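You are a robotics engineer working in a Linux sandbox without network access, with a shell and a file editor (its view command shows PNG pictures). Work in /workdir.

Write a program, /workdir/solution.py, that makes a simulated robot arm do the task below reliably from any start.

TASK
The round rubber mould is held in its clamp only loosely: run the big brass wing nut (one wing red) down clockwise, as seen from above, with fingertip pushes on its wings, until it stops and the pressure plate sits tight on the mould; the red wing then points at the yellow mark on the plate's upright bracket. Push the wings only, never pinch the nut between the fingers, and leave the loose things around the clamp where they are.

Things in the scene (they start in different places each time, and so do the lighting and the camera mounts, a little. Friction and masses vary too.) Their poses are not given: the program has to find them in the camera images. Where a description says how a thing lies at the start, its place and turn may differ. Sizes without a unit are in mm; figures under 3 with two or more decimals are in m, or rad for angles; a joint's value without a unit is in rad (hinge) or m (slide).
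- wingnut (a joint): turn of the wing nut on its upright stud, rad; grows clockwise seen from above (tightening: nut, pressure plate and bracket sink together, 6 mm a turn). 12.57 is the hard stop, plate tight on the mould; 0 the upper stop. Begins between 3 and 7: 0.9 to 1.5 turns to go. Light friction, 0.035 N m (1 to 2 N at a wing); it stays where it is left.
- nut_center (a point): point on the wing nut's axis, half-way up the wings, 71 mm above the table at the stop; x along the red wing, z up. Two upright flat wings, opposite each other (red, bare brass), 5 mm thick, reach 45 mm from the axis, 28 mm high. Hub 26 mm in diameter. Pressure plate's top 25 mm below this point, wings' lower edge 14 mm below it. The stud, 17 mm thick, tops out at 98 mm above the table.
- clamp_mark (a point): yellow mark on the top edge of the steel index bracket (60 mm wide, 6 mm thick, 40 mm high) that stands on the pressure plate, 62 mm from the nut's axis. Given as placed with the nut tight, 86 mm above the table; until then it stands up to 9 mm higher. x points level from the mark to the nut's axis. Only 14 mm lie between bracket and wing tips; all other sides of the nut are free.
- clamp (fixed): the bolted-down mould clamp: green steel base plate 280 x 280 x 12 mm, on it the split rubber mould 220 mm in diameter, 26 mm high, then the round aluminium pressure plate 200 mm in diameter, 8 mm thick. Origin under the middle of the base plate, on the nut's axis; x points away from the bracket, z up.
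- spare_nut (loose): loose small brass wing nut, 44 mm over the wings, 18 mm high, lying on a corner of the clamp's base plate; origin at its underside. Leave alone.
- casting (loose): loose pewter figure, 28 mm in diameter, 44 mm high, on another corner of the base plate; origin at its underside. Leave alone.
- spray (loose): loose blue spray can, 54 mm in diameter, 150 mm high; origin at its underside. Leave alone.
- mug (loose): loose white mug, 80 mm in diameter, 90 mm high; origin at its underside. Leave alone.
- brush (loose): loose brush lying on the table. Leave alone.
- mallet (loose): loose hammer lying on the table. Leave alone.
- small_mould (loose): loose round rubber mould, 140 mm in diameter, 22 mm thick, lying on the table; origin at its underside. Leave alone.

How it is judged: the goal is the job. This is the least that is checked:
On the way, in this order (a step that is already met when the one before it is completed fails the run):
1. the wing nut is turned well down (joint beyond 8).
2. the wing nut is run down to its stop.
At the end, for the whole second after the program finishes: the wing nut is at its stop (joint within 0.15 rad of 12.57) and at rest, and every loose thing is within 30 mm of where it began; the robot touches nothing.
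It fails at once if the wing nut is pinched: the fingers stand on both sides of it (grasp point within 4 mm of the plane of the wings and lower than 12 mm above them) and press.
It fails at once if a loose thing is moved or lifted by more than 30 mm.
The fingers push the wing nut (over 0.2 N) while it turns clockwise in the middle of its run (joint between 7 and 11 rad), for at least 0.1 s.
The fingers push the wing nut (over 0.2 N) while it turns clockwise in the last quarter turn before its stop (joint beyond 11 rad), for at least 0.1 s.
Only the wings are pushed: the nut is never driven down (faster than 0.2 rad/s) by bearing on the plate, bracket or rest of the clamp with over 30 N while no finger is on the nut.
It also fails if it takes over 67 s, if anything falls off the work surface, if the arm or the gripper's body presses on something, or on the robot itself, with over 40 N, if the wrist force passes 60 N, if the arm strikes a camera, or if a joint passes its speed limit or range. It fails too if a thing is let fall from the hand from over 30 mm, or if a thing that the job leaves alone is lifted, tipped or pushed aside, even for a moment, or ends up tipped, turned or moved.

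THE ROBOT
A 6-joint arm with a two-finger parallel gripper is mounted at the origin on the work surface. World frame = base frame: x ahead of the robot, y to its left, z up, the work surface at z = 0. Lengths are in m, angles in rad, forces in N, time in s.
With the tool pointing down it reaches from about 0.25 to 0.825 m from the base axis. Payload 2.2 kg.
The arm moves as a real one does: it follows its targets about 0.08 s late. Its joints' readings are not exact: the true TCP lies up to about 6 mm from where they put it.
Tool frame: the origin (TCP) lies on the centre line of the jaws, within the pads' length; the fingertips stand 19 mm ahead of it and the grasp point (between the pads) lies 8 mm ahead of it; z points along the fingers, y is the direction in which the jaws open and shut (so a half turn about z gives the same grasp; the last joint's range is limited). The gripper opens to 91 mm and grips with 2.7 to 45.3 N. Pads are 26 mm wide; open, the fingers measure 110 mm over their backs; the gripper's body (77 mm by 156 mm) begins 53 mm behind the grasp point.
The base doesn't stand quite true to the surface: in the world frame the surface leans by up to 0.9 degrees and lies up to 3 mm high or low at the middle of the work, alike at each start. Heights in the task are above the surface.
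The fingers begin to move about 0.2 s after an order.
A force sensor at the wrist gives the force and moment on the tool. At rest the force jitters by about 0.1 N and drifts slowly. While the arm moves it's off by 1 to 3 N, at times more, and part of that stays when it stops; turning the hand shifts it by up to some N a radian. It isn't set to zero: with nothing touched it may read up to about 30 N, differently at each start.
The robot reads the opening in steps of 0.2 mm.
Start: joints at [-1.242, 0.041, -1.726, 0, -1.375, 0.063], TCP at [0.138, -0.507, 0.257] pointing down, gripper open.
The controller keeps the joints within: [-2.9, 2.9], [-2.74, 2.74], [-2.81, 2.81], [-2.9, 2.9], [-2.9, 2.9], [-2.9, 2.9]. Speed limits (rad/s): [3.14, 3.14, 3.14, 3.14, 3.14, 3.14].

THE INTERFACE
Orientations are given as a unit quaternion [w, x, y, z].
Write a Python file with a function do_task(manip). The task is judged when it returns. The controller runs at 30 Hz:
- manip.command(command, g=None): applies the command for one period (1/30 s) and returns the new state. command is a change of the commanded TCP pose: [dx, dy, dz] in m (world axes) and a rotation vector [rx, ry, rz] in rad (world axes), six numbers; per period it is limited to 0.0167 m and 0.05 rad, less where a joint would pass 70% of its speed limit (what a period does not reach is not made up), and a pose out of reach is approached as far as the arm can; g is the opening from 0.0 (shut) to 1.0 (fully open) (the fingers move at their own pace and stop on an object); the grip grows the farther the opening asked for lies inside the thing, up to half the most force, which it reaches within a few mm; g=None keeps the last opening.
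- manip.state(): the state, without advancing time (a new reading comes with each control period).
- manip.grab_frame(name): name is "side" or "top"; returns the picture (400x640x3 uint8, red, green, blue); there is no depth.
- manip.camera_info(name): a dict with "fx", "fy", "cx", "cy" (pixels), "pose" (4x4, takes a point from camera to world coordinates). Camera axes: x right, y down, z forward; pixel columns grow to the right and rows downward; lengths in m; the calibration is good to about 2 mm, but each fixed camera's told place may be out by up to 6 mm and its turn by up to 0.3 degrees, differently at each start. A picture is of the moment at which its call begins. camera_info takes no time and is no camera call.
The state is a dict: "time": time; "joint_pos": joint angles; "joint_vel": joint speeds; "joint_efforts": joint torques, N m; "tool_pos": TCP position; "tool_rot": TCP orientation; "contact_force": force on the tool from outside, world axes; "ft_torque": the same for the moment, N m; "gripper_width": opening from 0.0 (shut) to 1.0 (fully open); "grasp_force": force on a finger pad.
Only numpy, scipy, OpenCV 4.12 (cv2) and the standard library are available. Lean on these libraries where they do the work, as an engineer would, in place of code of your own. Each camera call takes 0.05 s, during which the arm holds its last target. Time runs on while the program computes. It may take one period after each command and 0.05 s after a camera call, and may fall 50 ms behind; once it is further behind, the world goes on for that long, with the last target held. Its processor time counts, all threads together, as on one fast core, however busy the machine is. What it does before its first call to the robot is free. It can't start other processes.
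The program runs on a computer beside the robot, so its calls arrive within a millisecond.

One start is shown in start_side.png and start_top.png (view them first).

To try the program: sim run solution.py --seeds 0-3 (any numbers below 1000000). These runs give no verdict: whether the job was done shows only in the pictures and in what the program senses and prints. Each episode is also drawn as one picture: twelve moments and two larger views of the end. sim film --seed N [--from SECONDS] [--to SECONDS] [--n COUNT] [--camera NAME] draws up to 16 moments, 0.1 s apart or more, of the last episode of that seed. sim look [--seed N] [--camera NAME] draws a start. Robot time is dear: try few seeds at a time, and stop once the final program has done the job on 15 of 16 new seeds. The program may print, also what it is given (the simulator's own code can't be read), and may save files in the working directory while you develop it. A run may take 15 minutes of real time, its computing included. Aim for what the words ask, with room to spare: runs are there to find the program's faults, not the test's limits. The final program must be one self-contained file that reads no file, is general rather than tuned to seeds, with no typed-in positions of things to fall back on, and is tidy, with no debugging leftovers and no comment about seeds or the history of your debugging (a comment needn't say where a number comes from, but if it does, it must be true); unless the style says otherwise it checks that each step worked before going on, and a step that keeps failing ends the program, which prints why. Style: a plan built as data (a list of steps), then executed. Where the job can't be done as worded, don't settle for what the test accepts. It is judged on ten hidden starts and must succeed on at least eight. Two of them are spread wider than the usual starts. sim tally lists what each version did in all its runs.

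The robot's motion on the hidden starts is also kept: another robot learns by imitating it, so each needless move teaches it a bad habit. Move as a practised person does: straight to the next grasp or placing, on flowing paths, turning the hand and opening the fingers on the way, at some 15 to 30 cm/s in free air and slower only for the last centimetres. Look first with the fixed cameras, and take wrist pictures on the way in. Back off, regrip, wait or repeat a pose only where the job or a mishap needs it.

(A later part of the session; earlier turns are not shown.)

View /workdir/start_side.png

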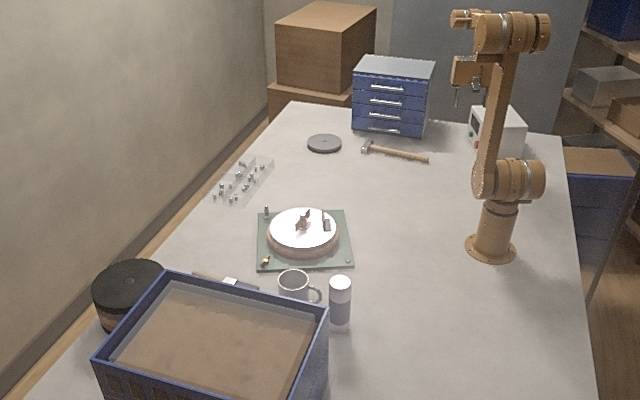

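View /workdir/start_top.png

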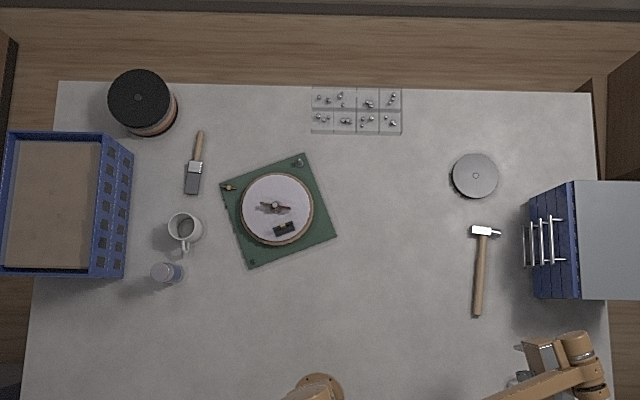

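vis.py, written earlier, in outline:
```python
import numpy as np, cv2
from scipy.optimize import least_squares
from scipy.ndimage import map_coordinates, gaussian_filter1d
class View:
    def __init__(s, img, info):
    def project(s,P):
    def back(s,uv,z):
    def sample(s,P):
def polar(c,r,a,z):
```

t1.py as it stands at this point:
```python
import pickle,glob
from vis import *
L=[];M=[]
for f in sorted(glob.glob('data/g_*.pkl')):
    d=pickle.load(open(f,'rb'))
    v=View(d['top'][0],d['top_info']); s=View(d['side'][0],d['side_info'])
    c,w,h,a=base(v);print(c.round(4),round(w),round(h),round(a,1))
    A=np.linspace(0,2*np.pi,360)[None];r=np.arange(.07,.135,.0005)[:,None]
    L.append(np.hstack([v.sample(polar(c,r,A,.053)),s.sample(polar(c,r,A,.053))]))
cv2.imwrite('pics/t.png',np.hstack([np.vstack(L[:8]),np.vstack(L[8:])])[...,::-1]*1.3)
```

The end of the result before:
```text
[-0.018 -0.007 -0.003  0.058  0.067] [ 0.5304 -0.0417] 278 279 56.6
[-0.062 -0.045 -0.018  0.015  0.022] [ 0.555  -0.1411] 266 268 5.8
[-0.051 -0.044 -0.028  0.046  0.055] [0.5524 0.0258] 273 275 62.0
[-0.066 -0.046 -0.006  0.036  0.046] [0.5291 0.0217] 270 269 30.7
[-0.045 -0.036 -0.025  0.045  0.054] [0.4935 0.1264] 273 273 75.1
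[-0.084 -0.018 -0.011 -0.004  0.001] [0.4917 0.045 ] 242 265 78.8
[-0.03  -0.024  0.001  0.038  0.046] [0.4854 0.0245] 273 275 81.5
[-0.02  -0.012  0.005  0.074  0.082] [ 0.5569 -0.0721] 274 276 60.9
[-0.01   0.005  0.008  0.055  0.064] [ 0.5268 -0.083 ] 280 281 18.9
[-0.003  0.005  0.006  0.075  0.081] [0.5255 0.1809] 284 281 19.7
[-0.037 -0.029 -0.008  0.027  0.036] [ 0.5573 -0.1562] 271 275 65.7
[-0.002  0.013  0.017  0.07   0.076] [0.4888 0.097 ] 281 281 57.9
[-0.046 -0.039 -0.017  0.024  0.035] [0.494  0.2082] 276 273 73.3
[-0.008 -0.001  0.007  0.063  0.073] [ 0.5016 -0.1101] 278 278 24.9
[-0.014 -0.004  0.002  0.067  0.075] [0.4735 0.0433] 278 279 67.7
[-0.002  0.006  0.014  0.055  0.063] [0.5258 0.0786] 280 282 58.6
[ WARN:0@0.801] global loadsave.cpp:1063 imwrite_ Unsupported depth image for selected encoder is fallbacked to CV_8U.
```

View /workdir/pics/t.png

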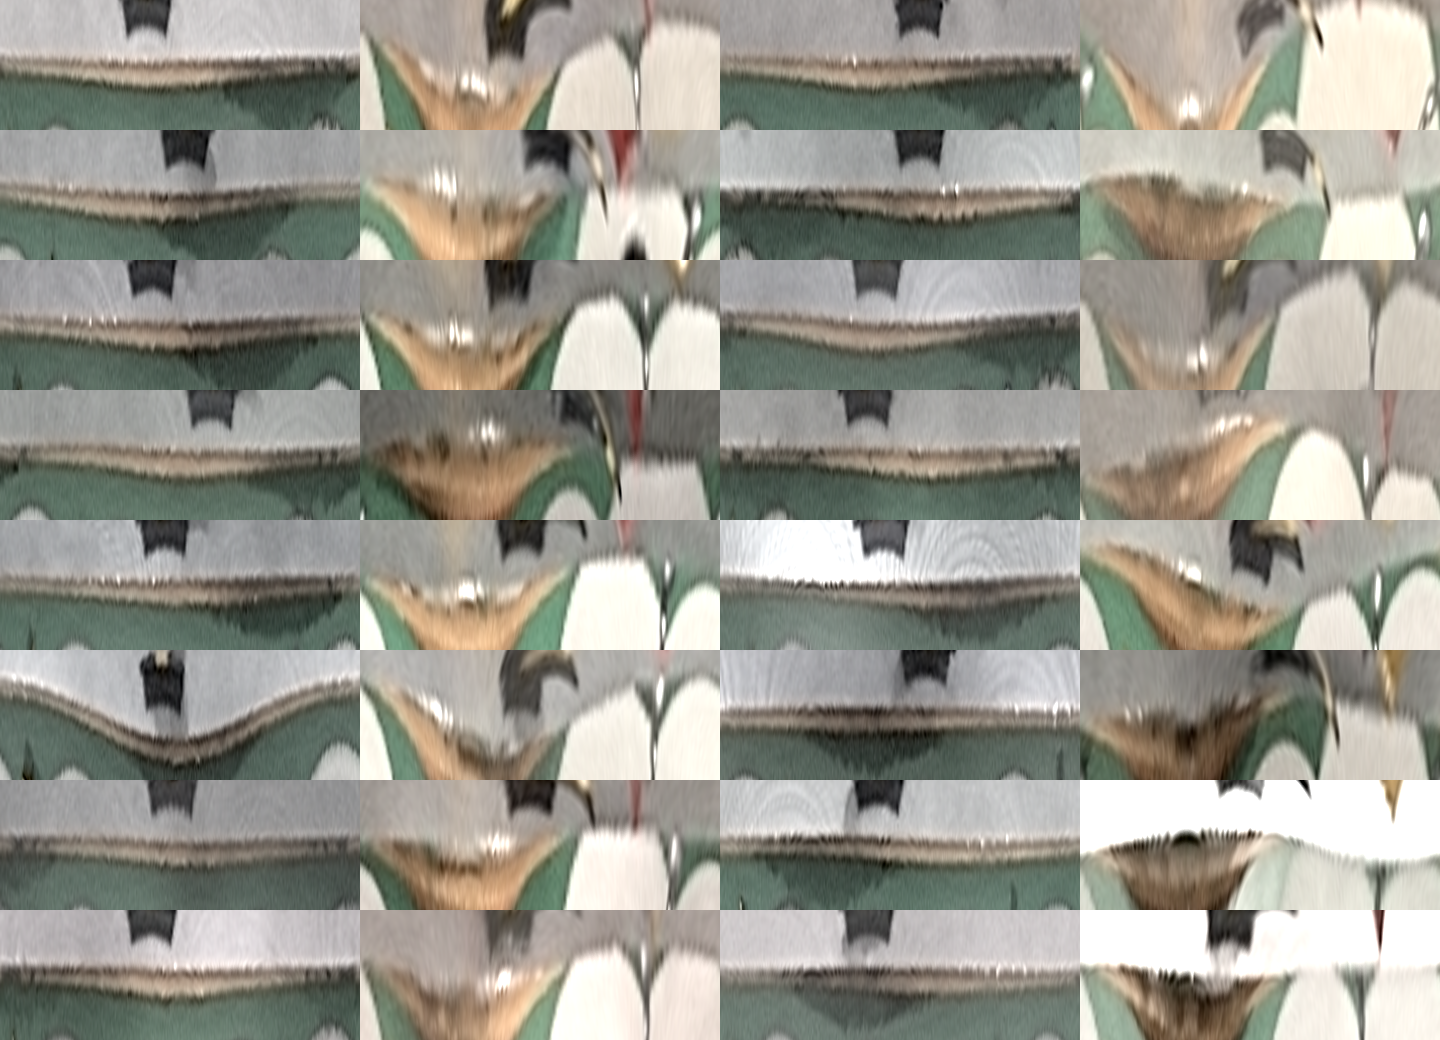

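```bash
cd /workdir; python3 - <<'E'
s=open('vis.py').read()
s=s[:s.index('def base')]
s+='''
def find_clamp(v):
    step=.004
    x,y=np.meshgrid(np.arange(.1,.95,step),np.arange(-.6,.6,step),indexing='ij')
    g=cv2.GaussianBlur(v.sample(np.stack([x,y,np.full_like(x,.025)],-1)),(0,0),1)
    green=(g[...,1]-(g[...,0]+g[...,2])/2)/(g[...,1]+20)
    green=np.clip(green,-.02,.2)
    k=np.arange(-35,36)*step; r=np.hypot(*np.meshgrid(k,k))
    ring=(r>.118)&(r<.138); disc=r<.105
    score=cv2.filter2D(green,-1,(ring/ring.sum()-disc/disc.sum()).astype(np.float32))
    i=np.unravel_index(score.argmax(),score.shape)
    return np.array([x[i],y[i]]),score[i]
def fit_plate(v,c,z):
    a=np.linspace(0,2*np.pi,120,endpoint=False)
    for span in (.012,.006):
        r=np.arange(.1-span,.1+span,.0004)
        p=v.sample(polar(c,r[None],a[:,None],z)).astype(float)
        # blue channel falls from aluminium to rubber
        d=gaussian_filter1d(p[...,2],3,axis=1,order=1,mode='nearest')
        e=polar(c,r[d.argmin(1)],a,z)[:,:2]
        f=least_squares(lambda q:np.hypot(*(e-q[:2]).T)-q[2],[*c,.1],loss='cauchy',f_scale=.001)
        c=f.x[:2]
    return c,f.x[2],np.mean(abs(f.fun)<.0015)
def find_mark(v,c,lift):
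    a=np.radians(np.arange(0,360,.5))
    p=v.sample(polar(c,np.linspace(.060,.068,5)[:,None],a[None],.086+lift)).mean(0)
    dark=v.sample(polar(c,np.linspace(.070,.080,5)[:,None],a[None],.05+lift)).mean((0,2))
    dark=gaussian_filter1d(dark,24,mode='wrap')
    yel=gaussian_filter1d((p[:,0]+p[:,1])/2-p[:,2],7,mode='wrap')
    yel-=np.median(yel)
    near=np.cos(a-a[dark.argmin()])>np.cos(.4)
    i=np.argmax(yel*near)
    return a[i],yel[i],a[dark.argmin()]
def find_red(v,c,lift):
    a=np.radians(np.arange(0,360,1.))
    r,z=np.meshgrid(np.linspace(.02,.043,8),np.linspace(.062,.085,4)+lift)
    p=v.sample(polar(c,r.reshape(-1,1),a[None],z.reshape(-1,1))).mean(0)
    red=gaussian_filter1d((p[:,0]-2*p[:,1]+p[:,2])/(p.sum(1)/3+10),3,mode='wrap')
    red-=np.median(red)
    i=red.argmax()
    return a[i],red[i],red[np.cos(a-a[i])<.8].max()
'''
open('vis.py','w').write(s)
E
cat > t1.py <<'E'
import pickle,glob,time
from vis import *
L=[];M=[]
for f in sorted(glob.glob('data/g_*.pkl')):
    d=pickle.load(open(f,'rb'))
    for k in range(2):
        t=time.time()
        v=View(d['top'][k],d['top_info'])
        c0,sc=find_clamp(v); c,r,q=fit_plate(v,c0,.053); m=find_mark(v,c,.007); w=find_red(v,c,.007)
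        print(c0.round(3),round(sc,3),(c*1000).round(1),round(r*1000,1),round(q,2),np.round(m,2),np.round(w,2),'q0 %.2f'%((m[0]-w[0]-1.86)%(2*np.pi)+1.86),round(time.time()-t,3))
E
python3 t1.py
```

```text
[ 0.532 -0.04 ] 0.113 [529.4 -41.4] 99.3 0.99 [ 2.57 22.38  2.56] [5.32 0.16 0.01] q0 3.53 0.046
[ 0.532 -0.04 ] 0.113 [529.4 -41.4] 99.3 1.0 [ 2.57 22.59  2.56] [5.31 0.15 0.  ] q0 3.54 0.029
[ 0.552 -0.14 ] 0.109 [ 552.4 -140.6] 99.0 0.97 [ 3.24 17.74  3.27] [3.91 0.18 0.01] q0 5.61 0.031
[ 0.552 -0.14 ] 0.11 [ 552.4 -140.6] 99.0 0.99 [ 3.24 17.5   3.27] [3.91 0.18 0.01] q0 5.61 0.026
[0.552 0.024] 0.11 [550.8  26.1] 99.4 0.89 [ 2.66 17.42  2.67] [3.25 0.15 0.01] q0 5.70 0.024
[0.552 0.024] 0.11 [550.9  26.1] 99.4 0.88 [ 2.66 17.18  2.67] [3.25 0.15 0.01] q0 5.70 0.025
[0.528 0.02 ] 0.103 [528.2  20.3] 98.7 0.99 [ 3.68 17.64  3.7 ] [4.52 0.15 0.01] q0 5.45 0.025
[0.528 0.02 ] 0.103 [528.2  20.3] 98.7 0.98 [ 3.68 17.95  3.7 ] [4.5  0.15 0.01] q0 5.46 0.03
[0.492 0.128] 0.11 [492.5 126.8] 98.8 0.98 [ 2.89 21.72  2.91] [4.21 0.17 0.01] q0 4.97 0.028
[0.492 0.128] 0.11 [492.5 126.9] 98.8 0.98 [ 2.89 21.63  2.91] [4.21 0.17 0.01] q0 4.97 0.023
[0.476 0.044] 0.094 [477.   46.2] 99.2 0.98 [ 2.83 15.68  2.84] [6.04 0.18 0.  ] q0 3.07 0.028
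[0.476 0.044] 0.093 [477.   46.2] 99.2 0.98 [ 2.82 16.19  2.84] [6.04 0.18 0.  ] q0 3.06 0.022
[0.484 0.024] 0.08 [484.1  24. ] 99.1 0.99 [ 3.01 16.07  3.  ] [4.61 0.1  0.01] q0 4.69 0.026
[0.484 0.024] 0.08 [484.1  23.9] 99.1 0.99 [ 3.01 15.87  3.  ] [4.61 0.11 0.01] q0 4.69 0.023
[ 0.556 -0.072] 0.118 [556.1 -72.4] 98.5 1.0 [ 2.66 18.42  2.63] [2.15 0.21 0.02] q0 6.80 0.028
[ 0.556 -0.072] 0.117 [556.1 -72.4] 98.5 1.0 [ 2.66 18.87  2.63] [2.15 0.21 0.02] q0 6.80 0.024
[ 0.528 -0.084] 0.116 [525.7 -82.9] 99.0 0.92 [ 3.47 15.92  3.49] [4.87 0.19 0.01] q0 4.89 0.025
[ 0.528 -0.084] 0.116 [528.7 -78.7] 102.8 0.59 [ 3.52 14.62  3.54] [4.76 0.19 0.01] q0 5.04 0.031
[0.524 0.18 ] 0.096 [525.2 181. ] 99.7 0.98 [ 3.5  20.67  3.48] [0.   0.2  0.01] q0 3.50 0.021
[0.524 0.18 ] 0.096 [525.2 181. ] 99.7 0.96 [ 3.5  20.85  3.48] [6.27 0.2  0.02] q0 3.52 0.024
[ 0.556 -0.156] 0.095 [ 554.6 -156.7] 98.6 1.0 [ 2.72 23.58  2.71] [2.55 0.14 0.  ] q0 6.46 0.022
[ 0.556 -0.156] 0.095 [ 554.5 -156.7] 98.6 1.0 [ 2.72 23.42  2.71] [2.55 0.14 0.  ] q0 6.46 0.026
[0.488 0.096] 0.102 [488.4  96.6] 99.1 0.98 [ 2.61 16.1   2.55] [5.55 0.18 0.01] q0 3.34 0.024
[0.488 0.096] 0.102 [488.4  96.6] 99.2 0.99 [ 2.61 15.97  2.55] [5.55 0.18 0.01] q0 3.34 0.027
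[0.492 0.208] 0.076 [492.2 208.7] 99.7 1.0 [ 2.87 10.79  2.9 ] [3.28 0.14 0.  ] q0 5.87 0.023
[0.492 0.208] 0.076 [492.2 208.7] 99.7 1.0 [ 2.87 10.74  2.89] [3.28 0.14 0.  ] q0 5.87 0.026
[ 0.504 -0.112] 0.087 [ 502.2 -110.5] 98.9 0.98 [ 3.59 17.02  3.55] [2.95 0.16 0.  ] q0 6.92 0.02
[ 0.5   -0.112] 0.088 [ 502.2 -110.5] 98.9 0.99 [ 3.58 16.79  3.55] [2.97 0.17 0.01] q0 6.89 0.023
[0.476 0.044] 0.107 [473.4  42. ] 98.9 0.99 [ 2.78 18.21  2.73] [2.93 0.17 0.01] q0 6.13 0.02
[0.476 0.044] 0.107 [473.4  41.9] 98.9 0.99 [ 2.78 17.61  2.73] [2.93 0.18 0.01] q0 6.13 0.024
[0.524 0.08 ] 0.082 [526.4  78.4] 99.3 0.98 [ 2.61 12.8   2.61] [5.59 0.15 0.01] q0 3.31 0.022
[0.524 0.08 ] 0.082 [526.4  78.4] 99.2 0.98 [ 2.61 12.84  2.61] [5.57 0.15 0.01] q0 3.32 0.023
```

```bash
cd /workdir; python3 - <<'E'
s=open('vis.py').read()
a=s.index('def fit_plate');b=s.index('def find_mark')
s=s[:a]+'''def fit_plate(v,c,z):
    a=np.linspace(0,2*np.pi,120,endpoint=False)
    for span in (.007,.004):
        r=np.arange(.099-span,.099+span,.0004)
        p=v.sample(polar(c,r[None],a[:,None],z)).astype(float)
        d=gaussian_filter1d(p[...,2],3,axis=1,order=1,mode='nearest')
        e=polar(c,r[d.argmin(1)],a,z)[:,:2]
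        f=least_squares(lambda q:np.hypot(*(e-q[:2]).T)-.099,c,loss='cauchy',f_scale=.001)
        c=f.x[:2]
    return c,.099,np.mean(abs(f.fun)<.0015)
'''+s[b:]
open('vis.py','w').write(s)
E
python3 t1.py | awk 'NR>14&&NR<20'
cat > probe_body.py <<'E'
import pickle,time
from scipy.spatial.transform import Rotation as Rot
def rot(q): return Rot.from_quat([q[1],q[2],q[3],q[0]])
def do_task(m):
    D={'frames':[],'log':[],'touch':[]}
    def shot(tag):
        for n in('side','top'):
            s=m.state();D['frames'].append((tag,n,m.grab_frame(n),s))
    D['top_info']=m.camera_info('top');D['side_info']=m.camera_info('side')
    shot('start')
    v=View(D['frames'][1][2],D['top_info'])
    c,_=find_clamp(v);c,_,_=fit_plate(v,c,.053);mk=find_mark(v,c,.007)[0];red=find_red(v,c,.007)[0]
    D.update(c=c,mk=mk,red=red)
    s=m.state();S={'p':np.array(s['tool_pos']),'R':rot(s['tool_rot'])}
    ex=-np.array([np.cos(mk),np.sin(mk),0]);ey=np.cross([0,0,1],ex)
    R=Rot.from_matrix(np.array([-ey,-ex,[0,0,-1]]).T)
    def to(p,Rn):
        s=m.command(np.r_[p-S['p'],(Rn*S['R'].inv()).as_rotvec()],g=0.0);S['p']=np.array(p);S['R']=Rn
        D['log'].append((S['p'],s));return s
    def move(p,v=.2):
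        p0=S['p'];R0=S['R'];w=(R*R0.inv()).as_rotvec()
        n=int(max(np.linalg.norm(p-p0)/v*30*1.3,10))
        for i in range(1,n+1):
            u=i/n;u=u*u*(3-2*u);to(p0+(p-p0)*u,Rot.from_rotvec(w*u)*R0)
    def wait(n):
        return np.mean([to(S['p'],S['R'])['contact_force'] for _ in range(n)][-3:],0)
    def touch(d,tag,L=.04):
        f0=wait(6)
        for i in range(int(L/.0005)):
            s=to(S['p']+d*.0005,R)
            if (s['contact_force']-f0)@d<-4:break
        f=wait(5);p=np.array(m.state()['tool_pos'])
        D['touch'].append((tag,p,f-f0,S['p']));print(tag,((p-C)@np.array([ex,ey,[0,0,1]]).T*1000).round(1),(f-f0).round(1),((S['p']-p)*1000).round(2))
        move(S['p']-d*.006)
    C=np.r_[c,0];Z=np.array([0,0,1.])
    move(C+[0,-.2,.19]);wait(6);shot('a')
    move(C+[0,-.1,.16]);wait(6);shot('b')
    move(C+Z*.14);wait(6);shot('c')
    for nm,d in(('+x',ex),('+y',ey),('-y',-ey),('-x',-ex)):
        move(C+d*.143+Z*.135);move(C+d*.143+Z*.046);touch(-d,nm)
        if nm in('+x',): shot(nm)
        move(C+d*.135+Z*.135)
    move(C+ex*.075+Z*.135);move(C+ex*.075+Z*.088);touch(-Z,'z');shot('z');move(C+ex*.075+Z*.135)
    pickle.dump(D,open("/workdir/data/p_%d.pkl"%time.time_ns(),"wb"))
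E
cat vis.py probe_body.py > probe.py; sim run probe.py --seeds 0
```

```text
[ 0.556 -0.072] 0.118 [556.1 -72.4] 99.0 0.99 [ 2.66 18.42  2.63] [2.15 0.21 0.02] q0 6.80 0.02
[ 0.556 -0.072] 0.117 [556.1 -72.4] 99.0 0.98 [ 2.66 18.88  2.63] [2.15 0.21 0.02] q0 6.80 0.02
[ 0.528 -0.084] 0.116 [525.7 -82.9] 99.0 0.98 [ 3.47 15.91  3.49] [4.87 0.19 0.01] q0 4.89 0.02
[ 0.528 -0.084] 0.116 [525.7 -82.9] 99.0 0.98 [ 3.47 15.68  3.48] [4.87 0.19 0.01] q0 4.89 0.025
[0.524 0.18 ] 0.096 [525.3 181. ] 99.0 0.9 [ 3.5  20.64  3.48] [6.27 0.2  0.01] q0 3.52 0.019
seed 0: ran (29.3 s)
  peaks (forces smoothed over 0.04 s; joint_speed as a share of its limit): {'wrist_N': 13.21, 'joint_speed': 0.28}
  printed:
    +x [121.6  -0.2  46.9] [ 6.6 -4.1 -5.3] [-1.63  1.26 -0.92]
    +y [  0.2 123.5  46.9] [ 3.   5.7 -3.4] [-0.96 -1.13 -0.89]
    -y [   0.7 -124.4   46.8] [-3.4 -4.8  1.8] [ 0.16  1.54 -0.79]
    -x [-117.3    0.    46.7] [-8.7  5.6  8.3] [ 0.7  -0.47 -0.7 ]
    z [75.4 -0.4 74.4] [-2.5  0.7  8.8] [-0.09  0.54 -1.9 ]
seed 0 drawn, picture: /workdir/pics/film_17_0.png
1 run
```

```bash
cd /workdir; cat > t2.py <<'E'
import pickle,glob,sys
from vis import *
D=pickle.load(open(sorted(glob.glob('data/p_*.pkl'))[int(sys.argv[1])],'rb'))
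rows={'side':[],'top':[]}
for tag,n,im,s in D['frames']:
    v=View(im,D[n+'_info']);u=v.project(s['tool_pos']);u0=np.round(u+[0,-10 if n=='side' else 0])
    K=4;c=cv2.resize(cv2.getRectSubPix(im,(121,121),tuple(u0)),None,fx=K,fy=K,interpolation=cv2.INTER_CUBIC)
    cv2.circle(c,tuple(((u-u0+60.5)*K).astype(int)),2,(0,255,0),-1)
    rows[n].append(c)
cv2.imwrite('pics/t.png',np.vstack([np.hstack(rows[n][i:i+3]) for n in rows for i in(0,3)])[...,::-1])
E
python3 t2.py 0
```

View /workdir/pics/t.png

View /workdir/pics/film_17_0.png

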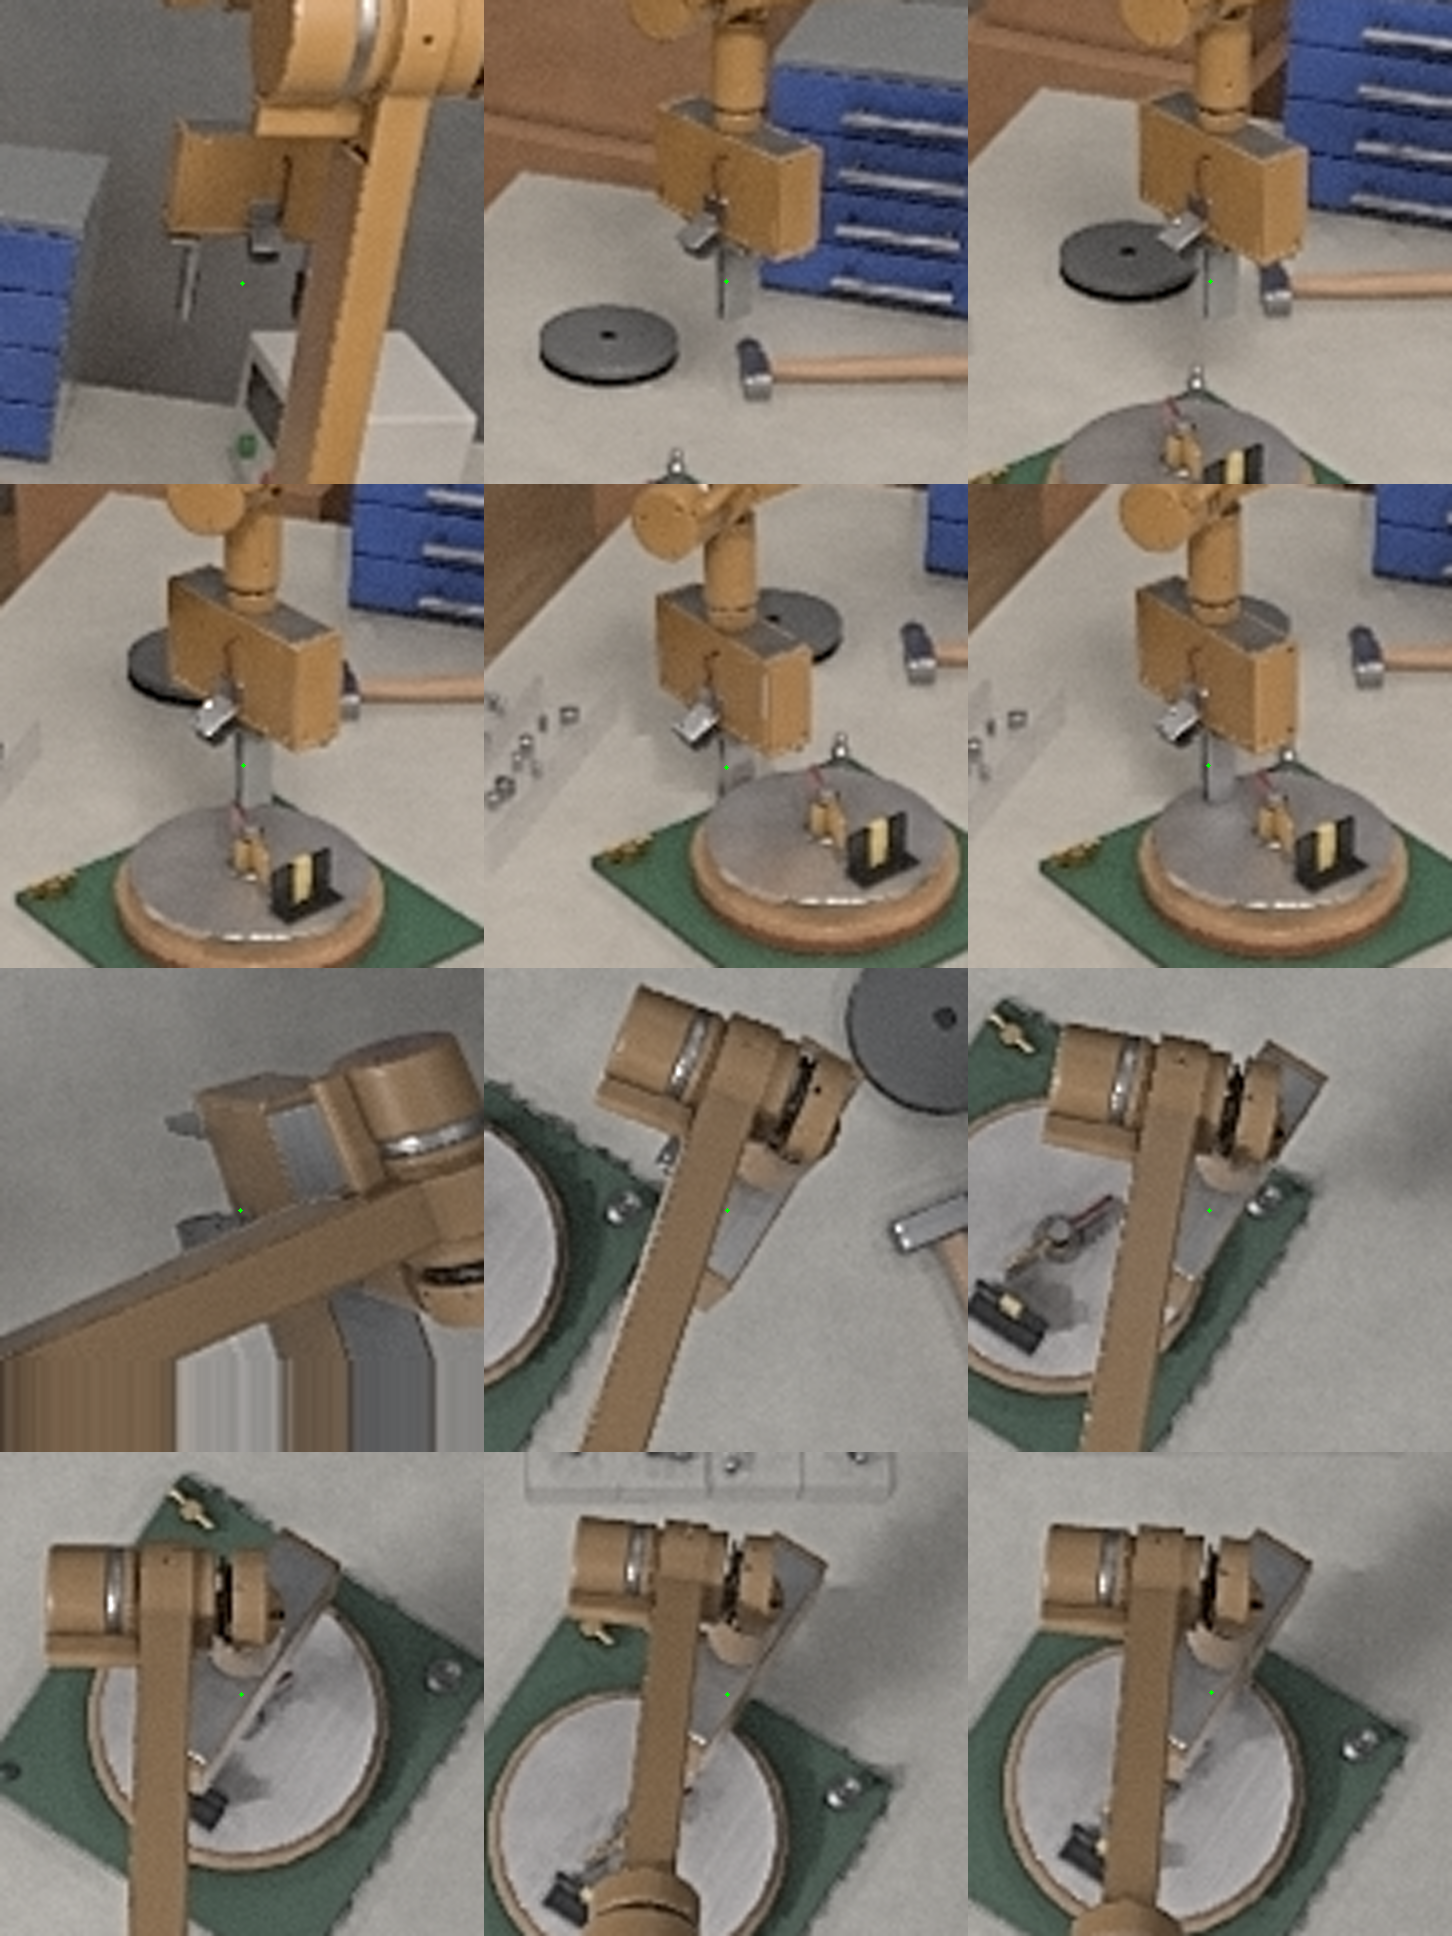

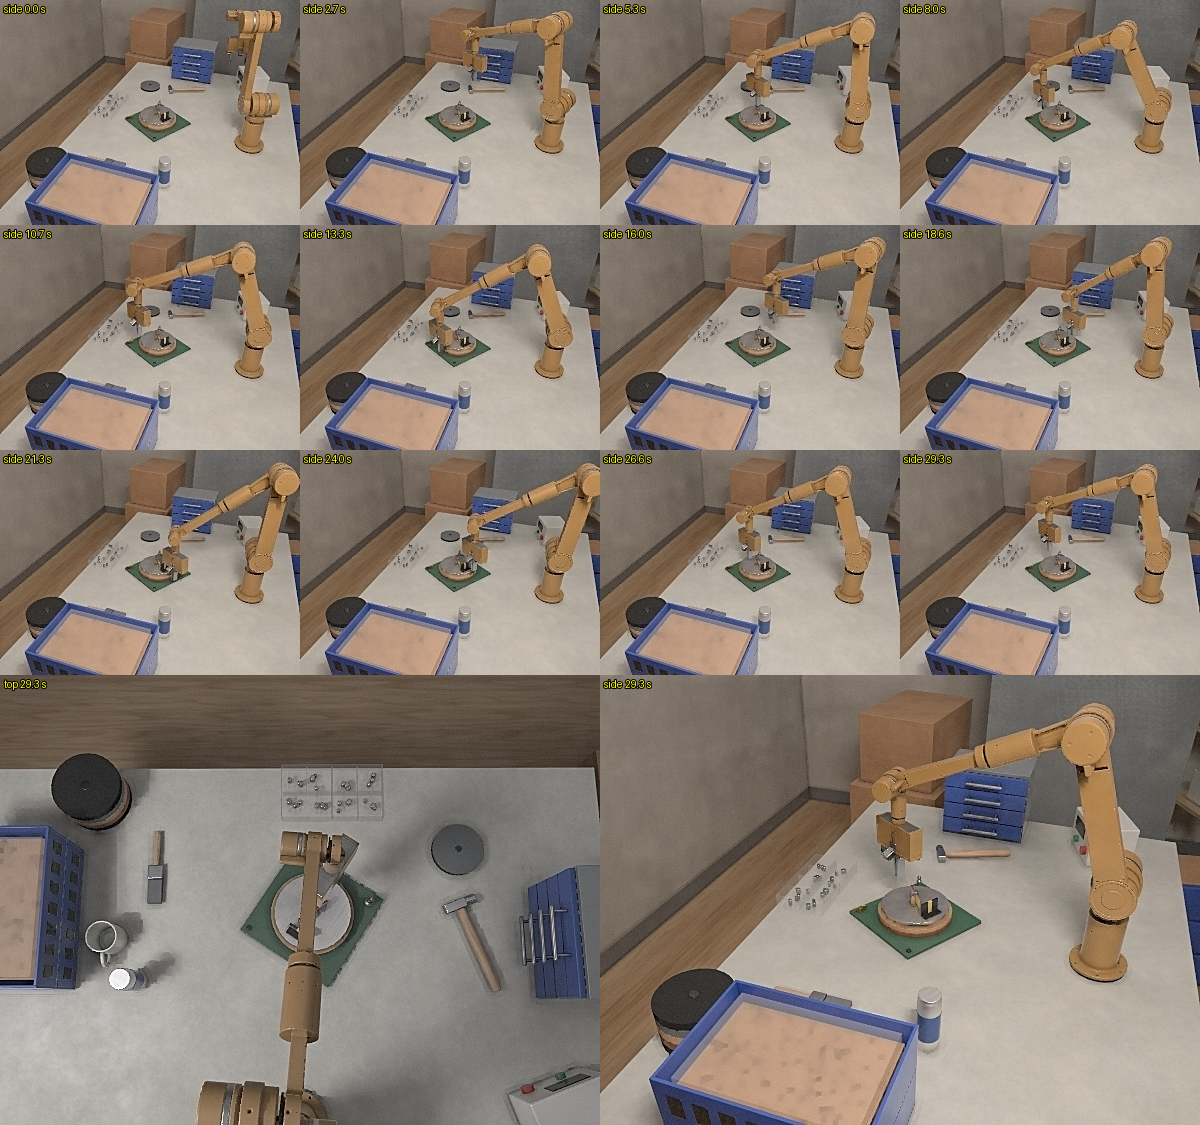

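```bash
cd /workdir; python3 - <<'E'
s=open('probe_body.py').read()
a=s.index("    move(C+[0,-.2,.19])");b=s.index("    pickle.dump")
s=s[:a]+'''    move(C+[0,-.1,.16],.35);wait(6);shot('b')
    move(C+Z*.14);wait(6);shot('c')
    move(C+ex*.075+Z*.135);move(C+ex*.075+Z*.084);touch(-Z,'z');move(C+ex*.075+Z*.09)
    move(C+ex*.136+Z*.09);move(C+ex*.136+Z*.047);touch(-ex,'+x');move(C+ex*.13+Z*.095)
    move(C+(ex-ey)*.08+Z*.1);move(C-ey*.141+Z*.095);move(C-ey*.141+Z*.047);touch(ey,'-y')
    lift=(4*np.pi-((mk-red-1.86)%(2*np.pi)+1.86))/(2*np.pi)*.006
    T=[t[1]-C for t in D['touch']]
    e=(T[1]@ex-.1195)*ex+(T[2]@ey+.124)*ey+Z*(T[0][2]-.065-lift);D['err']=e
    print('ERR',(e*1000).round(1),c.round(3))
'''+s[b:]
open('probe_body.py','w').write(s)
E
cat vis.py probe_body.py > probe.py; sim run probe.py --seeds 1-9 | grep -E "ERR|peaks|ran|fail"
```

```text
seed 1: ran (12.57 s)
  peaks (forces smoothed over 0.04 s; joint_speed as a share of its limit): {'wrist_N': 9.99, 'joint_speed': 0.29}
    ERR [13.3 -7.8  1.7] [0.528 0.02 ]
seed 2: ran (14.13 s)
  peaks (forces smoothed over 0.04 s; joint_speed as a share of its limit): {'wrist_N': 9.4, 'joint_speed': 0.45}
    ERR [0.2 1.3 1.5] [0.551 0.026]
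seed 3: ran (13.6 s)
  peaks (forces smoothed over 0.04 s; joint_speed as a share of its limit): {'wrist_N': 9.54, 'joint_speed': 0.29}
    ERR [4.8 3.6 0.7] [ 0.552 -0.141]
seed 4: ran (13.4 s)
  peaks (forces smoothed over 0.04 s; joint_speed as a share of its limit): {'wrist_N': 10.9, 'joint_speed': 0.44}
    ERR [ 9.5 -3.1  1. ] [ 0.556 -0.072]
seed 5: ran (14.03 s)
  peaks (forces smoothed over 0.04 s; joint_speed as a share of its limit): {'wrist_N': 10.32, 'joint_speed': 0.43}
    ERR [6.5 2.4 1.7] [0.492 0.127]
seed 6: ran (13.63 s)
  peaks (forces smoothed over 0.04 s; joint_speed as a share of its limit): {'wrist_N': 11.21, 'joint_speed': 0.39}
    ERR [7.  1.6 1. ] [0.484 0.024]
seed 7: ran (13.8 s)
  peaks (forces smoothed over 0.04 s; joint_speed as a share of its limit): {'wrist_N': 11.52, 'joint_speed': 0.45}
    ERR [3.6 1.9 1. ] [0.477 0.046]
seed 8: ran (14.03 s)
  peaks (forces smoothed over 0.04 s; joint_speed as a share of its limit): {'wrist_N': 9.71, 'joint_speed': 0.32}
    ERR [5.3 6.6 2.7] [0.525 0.181]
seed 9: ran (13.67 s)
  peaks (forces smoothed over 0.04 s; joint_speed as a share of its limit): {'wrist_N': 10.35, 'joint_speed': 0.26}
    ERR [-0.9 -2.6  0.9] [ 0.526 -0.083]
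```

```bash
cd /workdir; cat > t3.py <<'E'
import pickle,glob,sys
from vis import *
L=[];H=float(sys.argv[1])
for f in sorted(glob.glob('data/p_*.pkl')):
    D=pickle.load(open(f,'rb'))
    e=D.get('err',np.array([.002,.0007,.001]))
    for tag,n,im,s in D['frames']:
        if n=='top' and tag in 'bc':
            v=View(im,D['top_info']);q=s['joint_pos'][0]
            er=np.array([np.cos(q),np.sin(q),0]);el=np.array([-er[1],er[0],0])
            a,b=np.meshgrid(np.arange(.08,-.12,-.001),np.arange(.16,-.08,-.001),indexing='ij')
            P=s['tool_pos']-e*[1,1,0]+[0,0,H]+a[...,None]*er+b[...,None]*el
            L.append(v.sample(P))
            if tag=='c':print(s['joint_pos'].round(2),(s['tool_pos']@el).round(4))
m=np.mean(L,0)
g=np.vstack([np.hstack(L[i:i+5]) for i in range(0,20,5)])
M=cv2.resize(m,None,fx=4,fy=4,interpolation=cv2.INTER_CUBIC)
cv2.imwrite('pics/t.png',np.clip(np.hstack([g,M])[...,::-1]*1.4,0,255).astype(np.uint8))
E
python3 t3.py .26
```

View /workdir/pics/t.png

```text
[-0.02  0.15 -1.85 -0.   -1.15  2.13] -0.0334
[-0.07  0.22 -1.76 -0.   -1.16  1.98] -0.0333
[ 0.1   0.14 -1.85 -0.   -1.14  1.13] -0.0332
[-0.19  0.24 -1.74 -0.   -1.16  1.28] -0.0334
[ 0.11  0.2  -1.79 -0.   -1.15  2.17] -0.0333
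[ 0.32  0.1  -1.91 -0.   -1.14  2.14] -0.0331
[ 0.12  0.04 -1.97 -0.   -1.14  1.82] -0.0332
[ 0.17  0.02 -1.98 -0.   -1.14  2.06] -0.0333
[ 0.39  0.21 -1.78 -0.   -1.15  1.61] -0.0334
[-0.09  0.15 -1.84 -0.   -1.15  1.15] -0.0333
```

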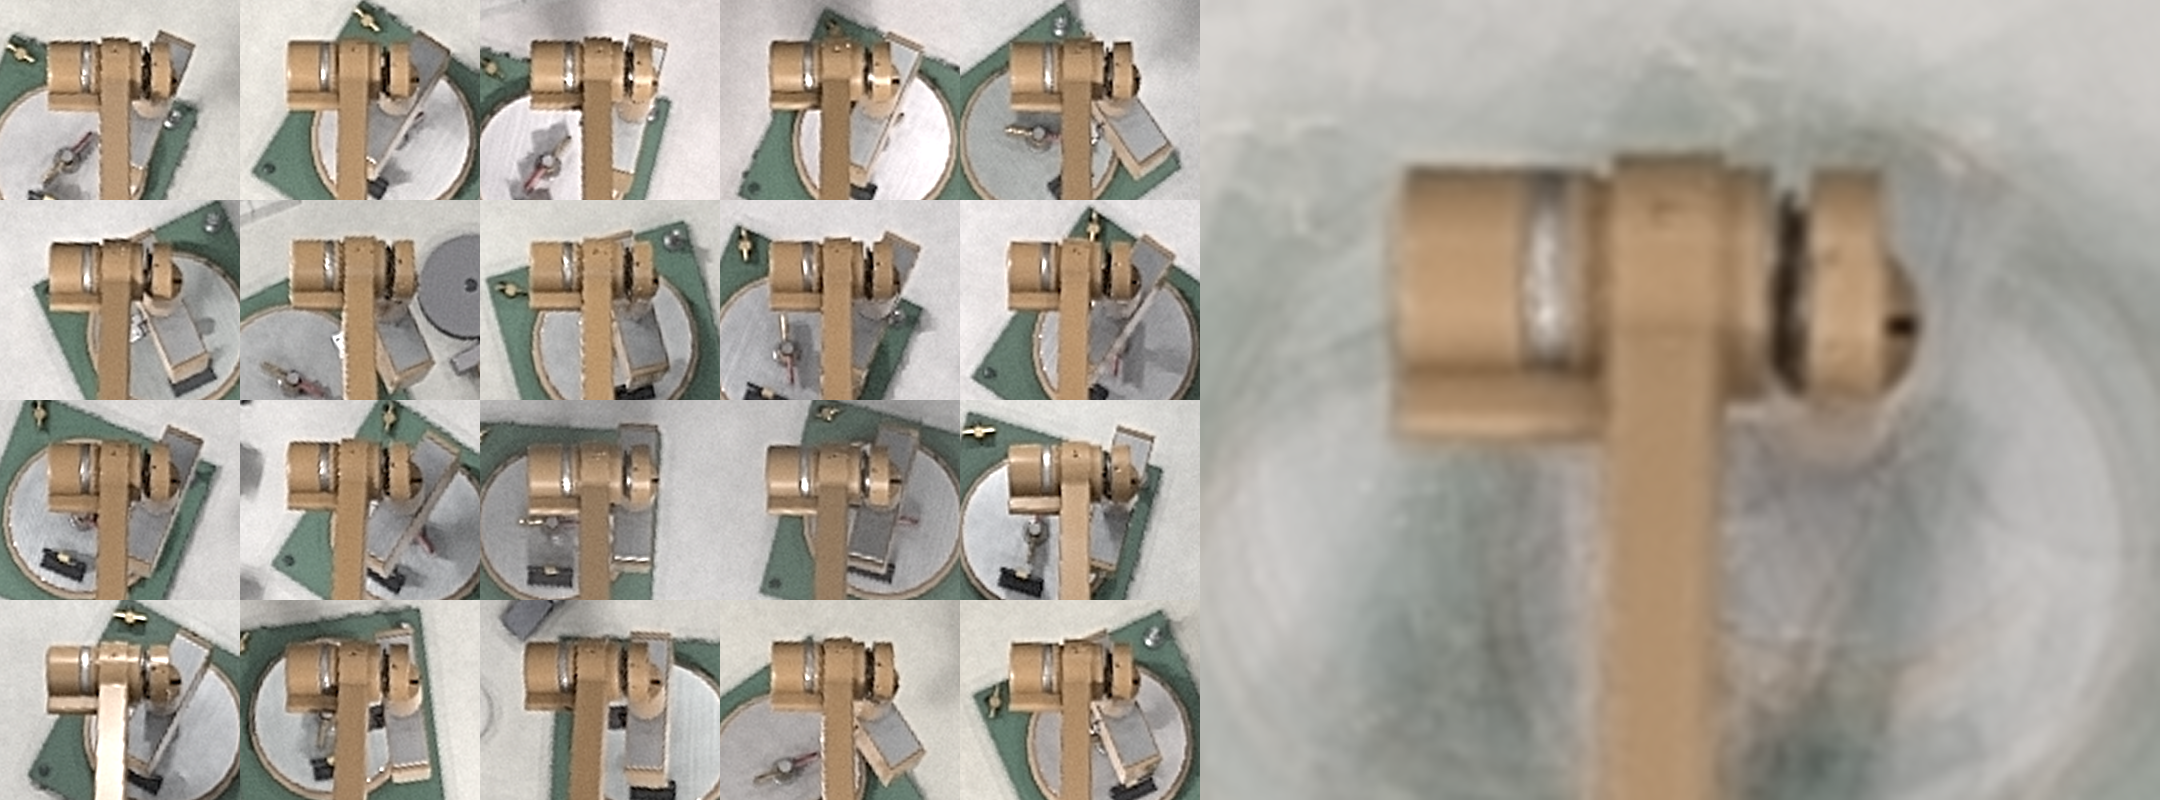

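```bash
cd /workdir; cat >> vis.py <<'E'
OUT=[(-29,38,80,110),(-29,-13,59,80),(-20,39,18,66),(-60,-20,30,59),(-20,37,-11,7)]
def wrist(v,s,H=.26):
    q=s['joint_pos'][0]
    er=np.array([np.cos(q),np.sin(q),0]);el=np.array([-er[1],er[0],0])
    S=28
    a,b=np.meshgrid(np.arange(-50-S,56+S),np.arange(-10-S,126+S),indexing='ij')
    p=v.sample(s['tool_pos']+[0,0,H]+(a[...,None]*er+b[...,None]*el)/1000)
    o=np.clip((p[...,0]-p[...,2])/(p[...,0]+p[...,2]+20),.03,.2)
    t=np.zeros(a.shape,np.float32)
    for a0,a1,b0,b1 in OUT: t[(a>=a0)&(a<=a1)&(b>=b0)&(b<=b1)]=1
    t=cv2.GaussianBlur(t,(0,0),2)[S:-S,S:-S]
    sc=cv2.matchTemplate(o,t,cv2.TM_CCOEFF_NORMED)
    i,j=np.unravel_index(sc.argmax(),sc.shape)
    return ((i-S)*er+(j-S)*el)/1000,sc.max(),er,el
E
cat > t4.py <<'E'
import pickle,glob,sys,time
from vis import *
for H in (.24,.26,.28,.3):
  R=[]
  for f in sorted(glob.glob('data/p_*.pkl')):
    D=pickle.load(open(f,'rb'))
    e=D.get('err',np.array([.002,.0007,.001]))
    for tag,n,im,s in D['frames']:
        if n=='top' and tag in 'bc':
            t=time.time();d,sc,er,el=wrist(View(im,D['top_info']),s,H);t=time.time()-t
            R.append([(d+e)@er,(d+e)@el])
            if H==.26:print(tag,D['c'].round(2),(e*1000).round(1),(-d*1000).round(1),round(sc,2),(np.array(R[-1])*1000).round(1),round(t,3))
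  print(H,np.mean(R,0)*1000,np.std(R,0)*1000)
E
python3 t4.py
```

```text
0.24 [4.13938508 1.06148828] [2.44669297 3.08972438]
b [ 0.53 -0.04] [2.  0.7 1. ] [ 1.  -0.2 -0. ] 0.89 [0.8 1.1] 0.008
c [ 0.53 -0.04] [2.  0.7 1. ] [ 2. -1. -0.] 0.91 [-0.   1.7] 0.007
b [ 0.56 -0.07] [ 9.5 -3.1  1. ] [ 9.  -1.2  0. ] 0.87 [ 1.  -1.7] 0.011
c [ 0.56 -0.07] [ 9.5 -3.1  1. ] [ 8.8 -2.6 -0. ] 0.86 [ 0.7 -0.4] 0.01
b [0.53 0.02] [13.3 -7.8  1.7] [13.5 -6.2 -0. ] 0.9 [-0.1 -1.6] 0.008
c [0.53 0.02] [13.3 -7.8  1.7] [13.8 -7.6 -0. ] 0.91 [-0.6 -0.1] 0.007
b [ 0.55 -0.14] [4.8 3.6 0.7] [4.7 6.8 0. ] 0.89 [ 1.2 -2.9] 0.011
c [ 0.55 -0.14] [4.8 3.6 0.7] [4.1 5.3 0. ] 0.89 [ 1.  -1.5] 0.01
b [0.55 0.03] [0.2 1.3 1.5] [ 0.2  3.  -0. ] 0.91 [ 0.1 -1.7] 0.008
c [0.55 0.03] [0.2 1.3 1.5] [-0.1  1.  -0. ] 0.9 [0.3 0.3] 0.008
b [0.49 0.13] [6.5 2.4 1.7] [ 7.9  1.  -0. ] 0.9 [-1.3  1.6] 0.011
c [0.49 0.13] [6.5 2.4 1.7] [ 7.3  0.3 -0. ] 0.91 [-0.1  2.3] 0.01
b [0.48 0.02] [7.  1.6 1. ] [11.  0.  0.] 0.91 [-4.1  1.2] 0.008
c [0.48 0.02] [7.  1.6 1. ] [12.2 -0.6 -0. ] 0.92 [-4.8  2.8] 0.008
b [0.48 0.05] [3.6 1.9 1. ] [6.1 1.7 0. ] 0.89 [-2.5  0.1] 0.01
c [0.48 0.05] [3.6 1.9 1. ] [ 7.1  0.2 -0. ] 0.78 [-3.2  2.3] 0.01
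b [0.53 0.18] [5.3 6.6 2.7] [7.4 3.7 0. ] 0.9 [-1.4  3.3] 0.008
c [0.53 0.18] [5.3 6.6 2.7] [ 6.8  1.8 -0. ] 0.9 [0.4 5. ] 0.008
b [ 0.53 -0.08] [-0.9 -2.6  0.9] [-0. -0. -0.] 0.88 [-0.1 -2.8] 0.01
c [ 0.53 -0.08] [-0.9 -2.6  0.9] [-0.2 -2.  -0. ] 0.88 [-0.7 -0.7] 0.01
0.26 [-0.66061492  0.41148828] [1.69545543 2.08355882]
0.28 [-5.36061492 -0.33851172] [1.16425234 1.15243625]
0.3 [-10.06061492  -1.08851172] [0.71635242 0.98379413]
```

```bash
cd /workdir; python3 t3.py .30 >/dev/null; sed -i 's/^OUT=.*/OUT=[(-37,28,76,105),(-37,-21,56,76),(-28,28,17,63),(-70,-28,28,56),(-28,27,-11,6)]/; s/np.arange(-50-S,56+S),np.arange(-10-S,126+S)/np.arange(-58-S,46+S),np.arange(-10-S,122+S)/' vis.py; sed -i 's/(.24,.26,.28,.3)/(.29,.3,.31,.32)/; s/H==.26/H==.3/' t4.py; python3 t4.py
```

View /workdir/pics/t.png

```text
0.29 [1.58938508 2.56148828] [0.91932665 0.95225205]
b [ 0.53 -0.04] [2.  0.7 1. ] [ 1.4 -3.3 -0. ] 0.9 [-0.2  4.1] 0.009
c [ 0.53 -0.04] [2.  0.7 1. ] [ 2. -3. -0.] 0.91 [-0.   3.7] 0.009
b [ 0.56 -0.07] [ 9.5 -3.1  1. ] [ 9.9 -5.6 -0. ] 0.88 [-1.   2.3] 0.006
c [ 0.56 -0.07] [ 9.5 -3.1  1. ] [ 9.7 -4.7 -0. ] 0.87 [-0.3  1.6] 0.008
b [0.53 0.02] [13.3 -7.8  1.7] [13.2 -9.2 -0. ] 0.9 [-0.1  1.4] 0.01
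c [0.53 0.02] [13.3 -7.8  1.7] [13.8 -7.6 -0. ] 0.91 [-0.6 -0.1] 0.007
b [ 0.55 -0.14] [4.8 3.6 0.7] [5.7 1.1 0. ] 0.89 [-1.8  2.1] 0.009
c [ 0.55 -0.14] [4.8 3.6 0.7] [4.3 1.2 0. ] 0.9 [0.  2.5] 0.008
b [0.55 0.03] [0.2 1.3 1.5] [ 0.9 -1.1 -0. ] 0.91 [-0.9  2.3] 0.006
c [0.55 0.03] [0.2 1.3 1.5] [ 1.1 -0.9 -0. ] 0.9 [-0.7  2.3] 0.009
b [0.49 0.13] [6.5 2.4 1.7] [ 6.1 -0.3 -0. ] 0.91 [0.7 2.6] 0.01
c [0.49 0.13] [6.5 2.4 1.7] [ 6.   0.9 -0. ] 0.91 [0.9 1.3] 0.008
b [0.48 0.02] [7.  1.6 1. ] [ 8.9 -1.8 -0. ] 0.92 [-2.1  3.2] 0.008
c [0.48 0.02] [7.  1.6 1. ] [ 9.2 -0.9 -0. ] 0.92 [-1.8  2.8] 0.009
b [0.48 0.05] [3.6 1.9 1. ] [ 5.  -0.2 -0. ] 0.9 [-1.5  2.1] 0.009
c [0.48 0.05] [3.6 1.9 1. ] [ 6.1  0.  -0. ] 0.79 [-2.2  2.3] 0.008
b [0.53 0.18] [5.3 6.6 2.7] [6.4 3.5 0. ] 0.9 [-0.4  3.3] 0.009
c [0.53 0.18] [5.3 6.6 2.7] [7. 4. 0.] 0.9 [-0.6  3. ] 0.007
b [ 0.53 -0.08] [-0.9 -2.6  0.9] [-0.1 -4.1 -0. ] 0.89 [-1.1  1.2] 0.009
c [ 0.53 -0.08] [-0.9 -2.6  0.9] [-0.5 -5.  -0. ] 0.89 [-0.7  2.3] 0.007
0.3 [-0.71061492  2.31148828] [0.83689924 0.9292684 ]
0.31 [-3.06061492  1.96148828] [0.91394799 1.0051125 ]
0.32 [-5.51061492  1.61148828] [1.03552279 1.47360614]
```

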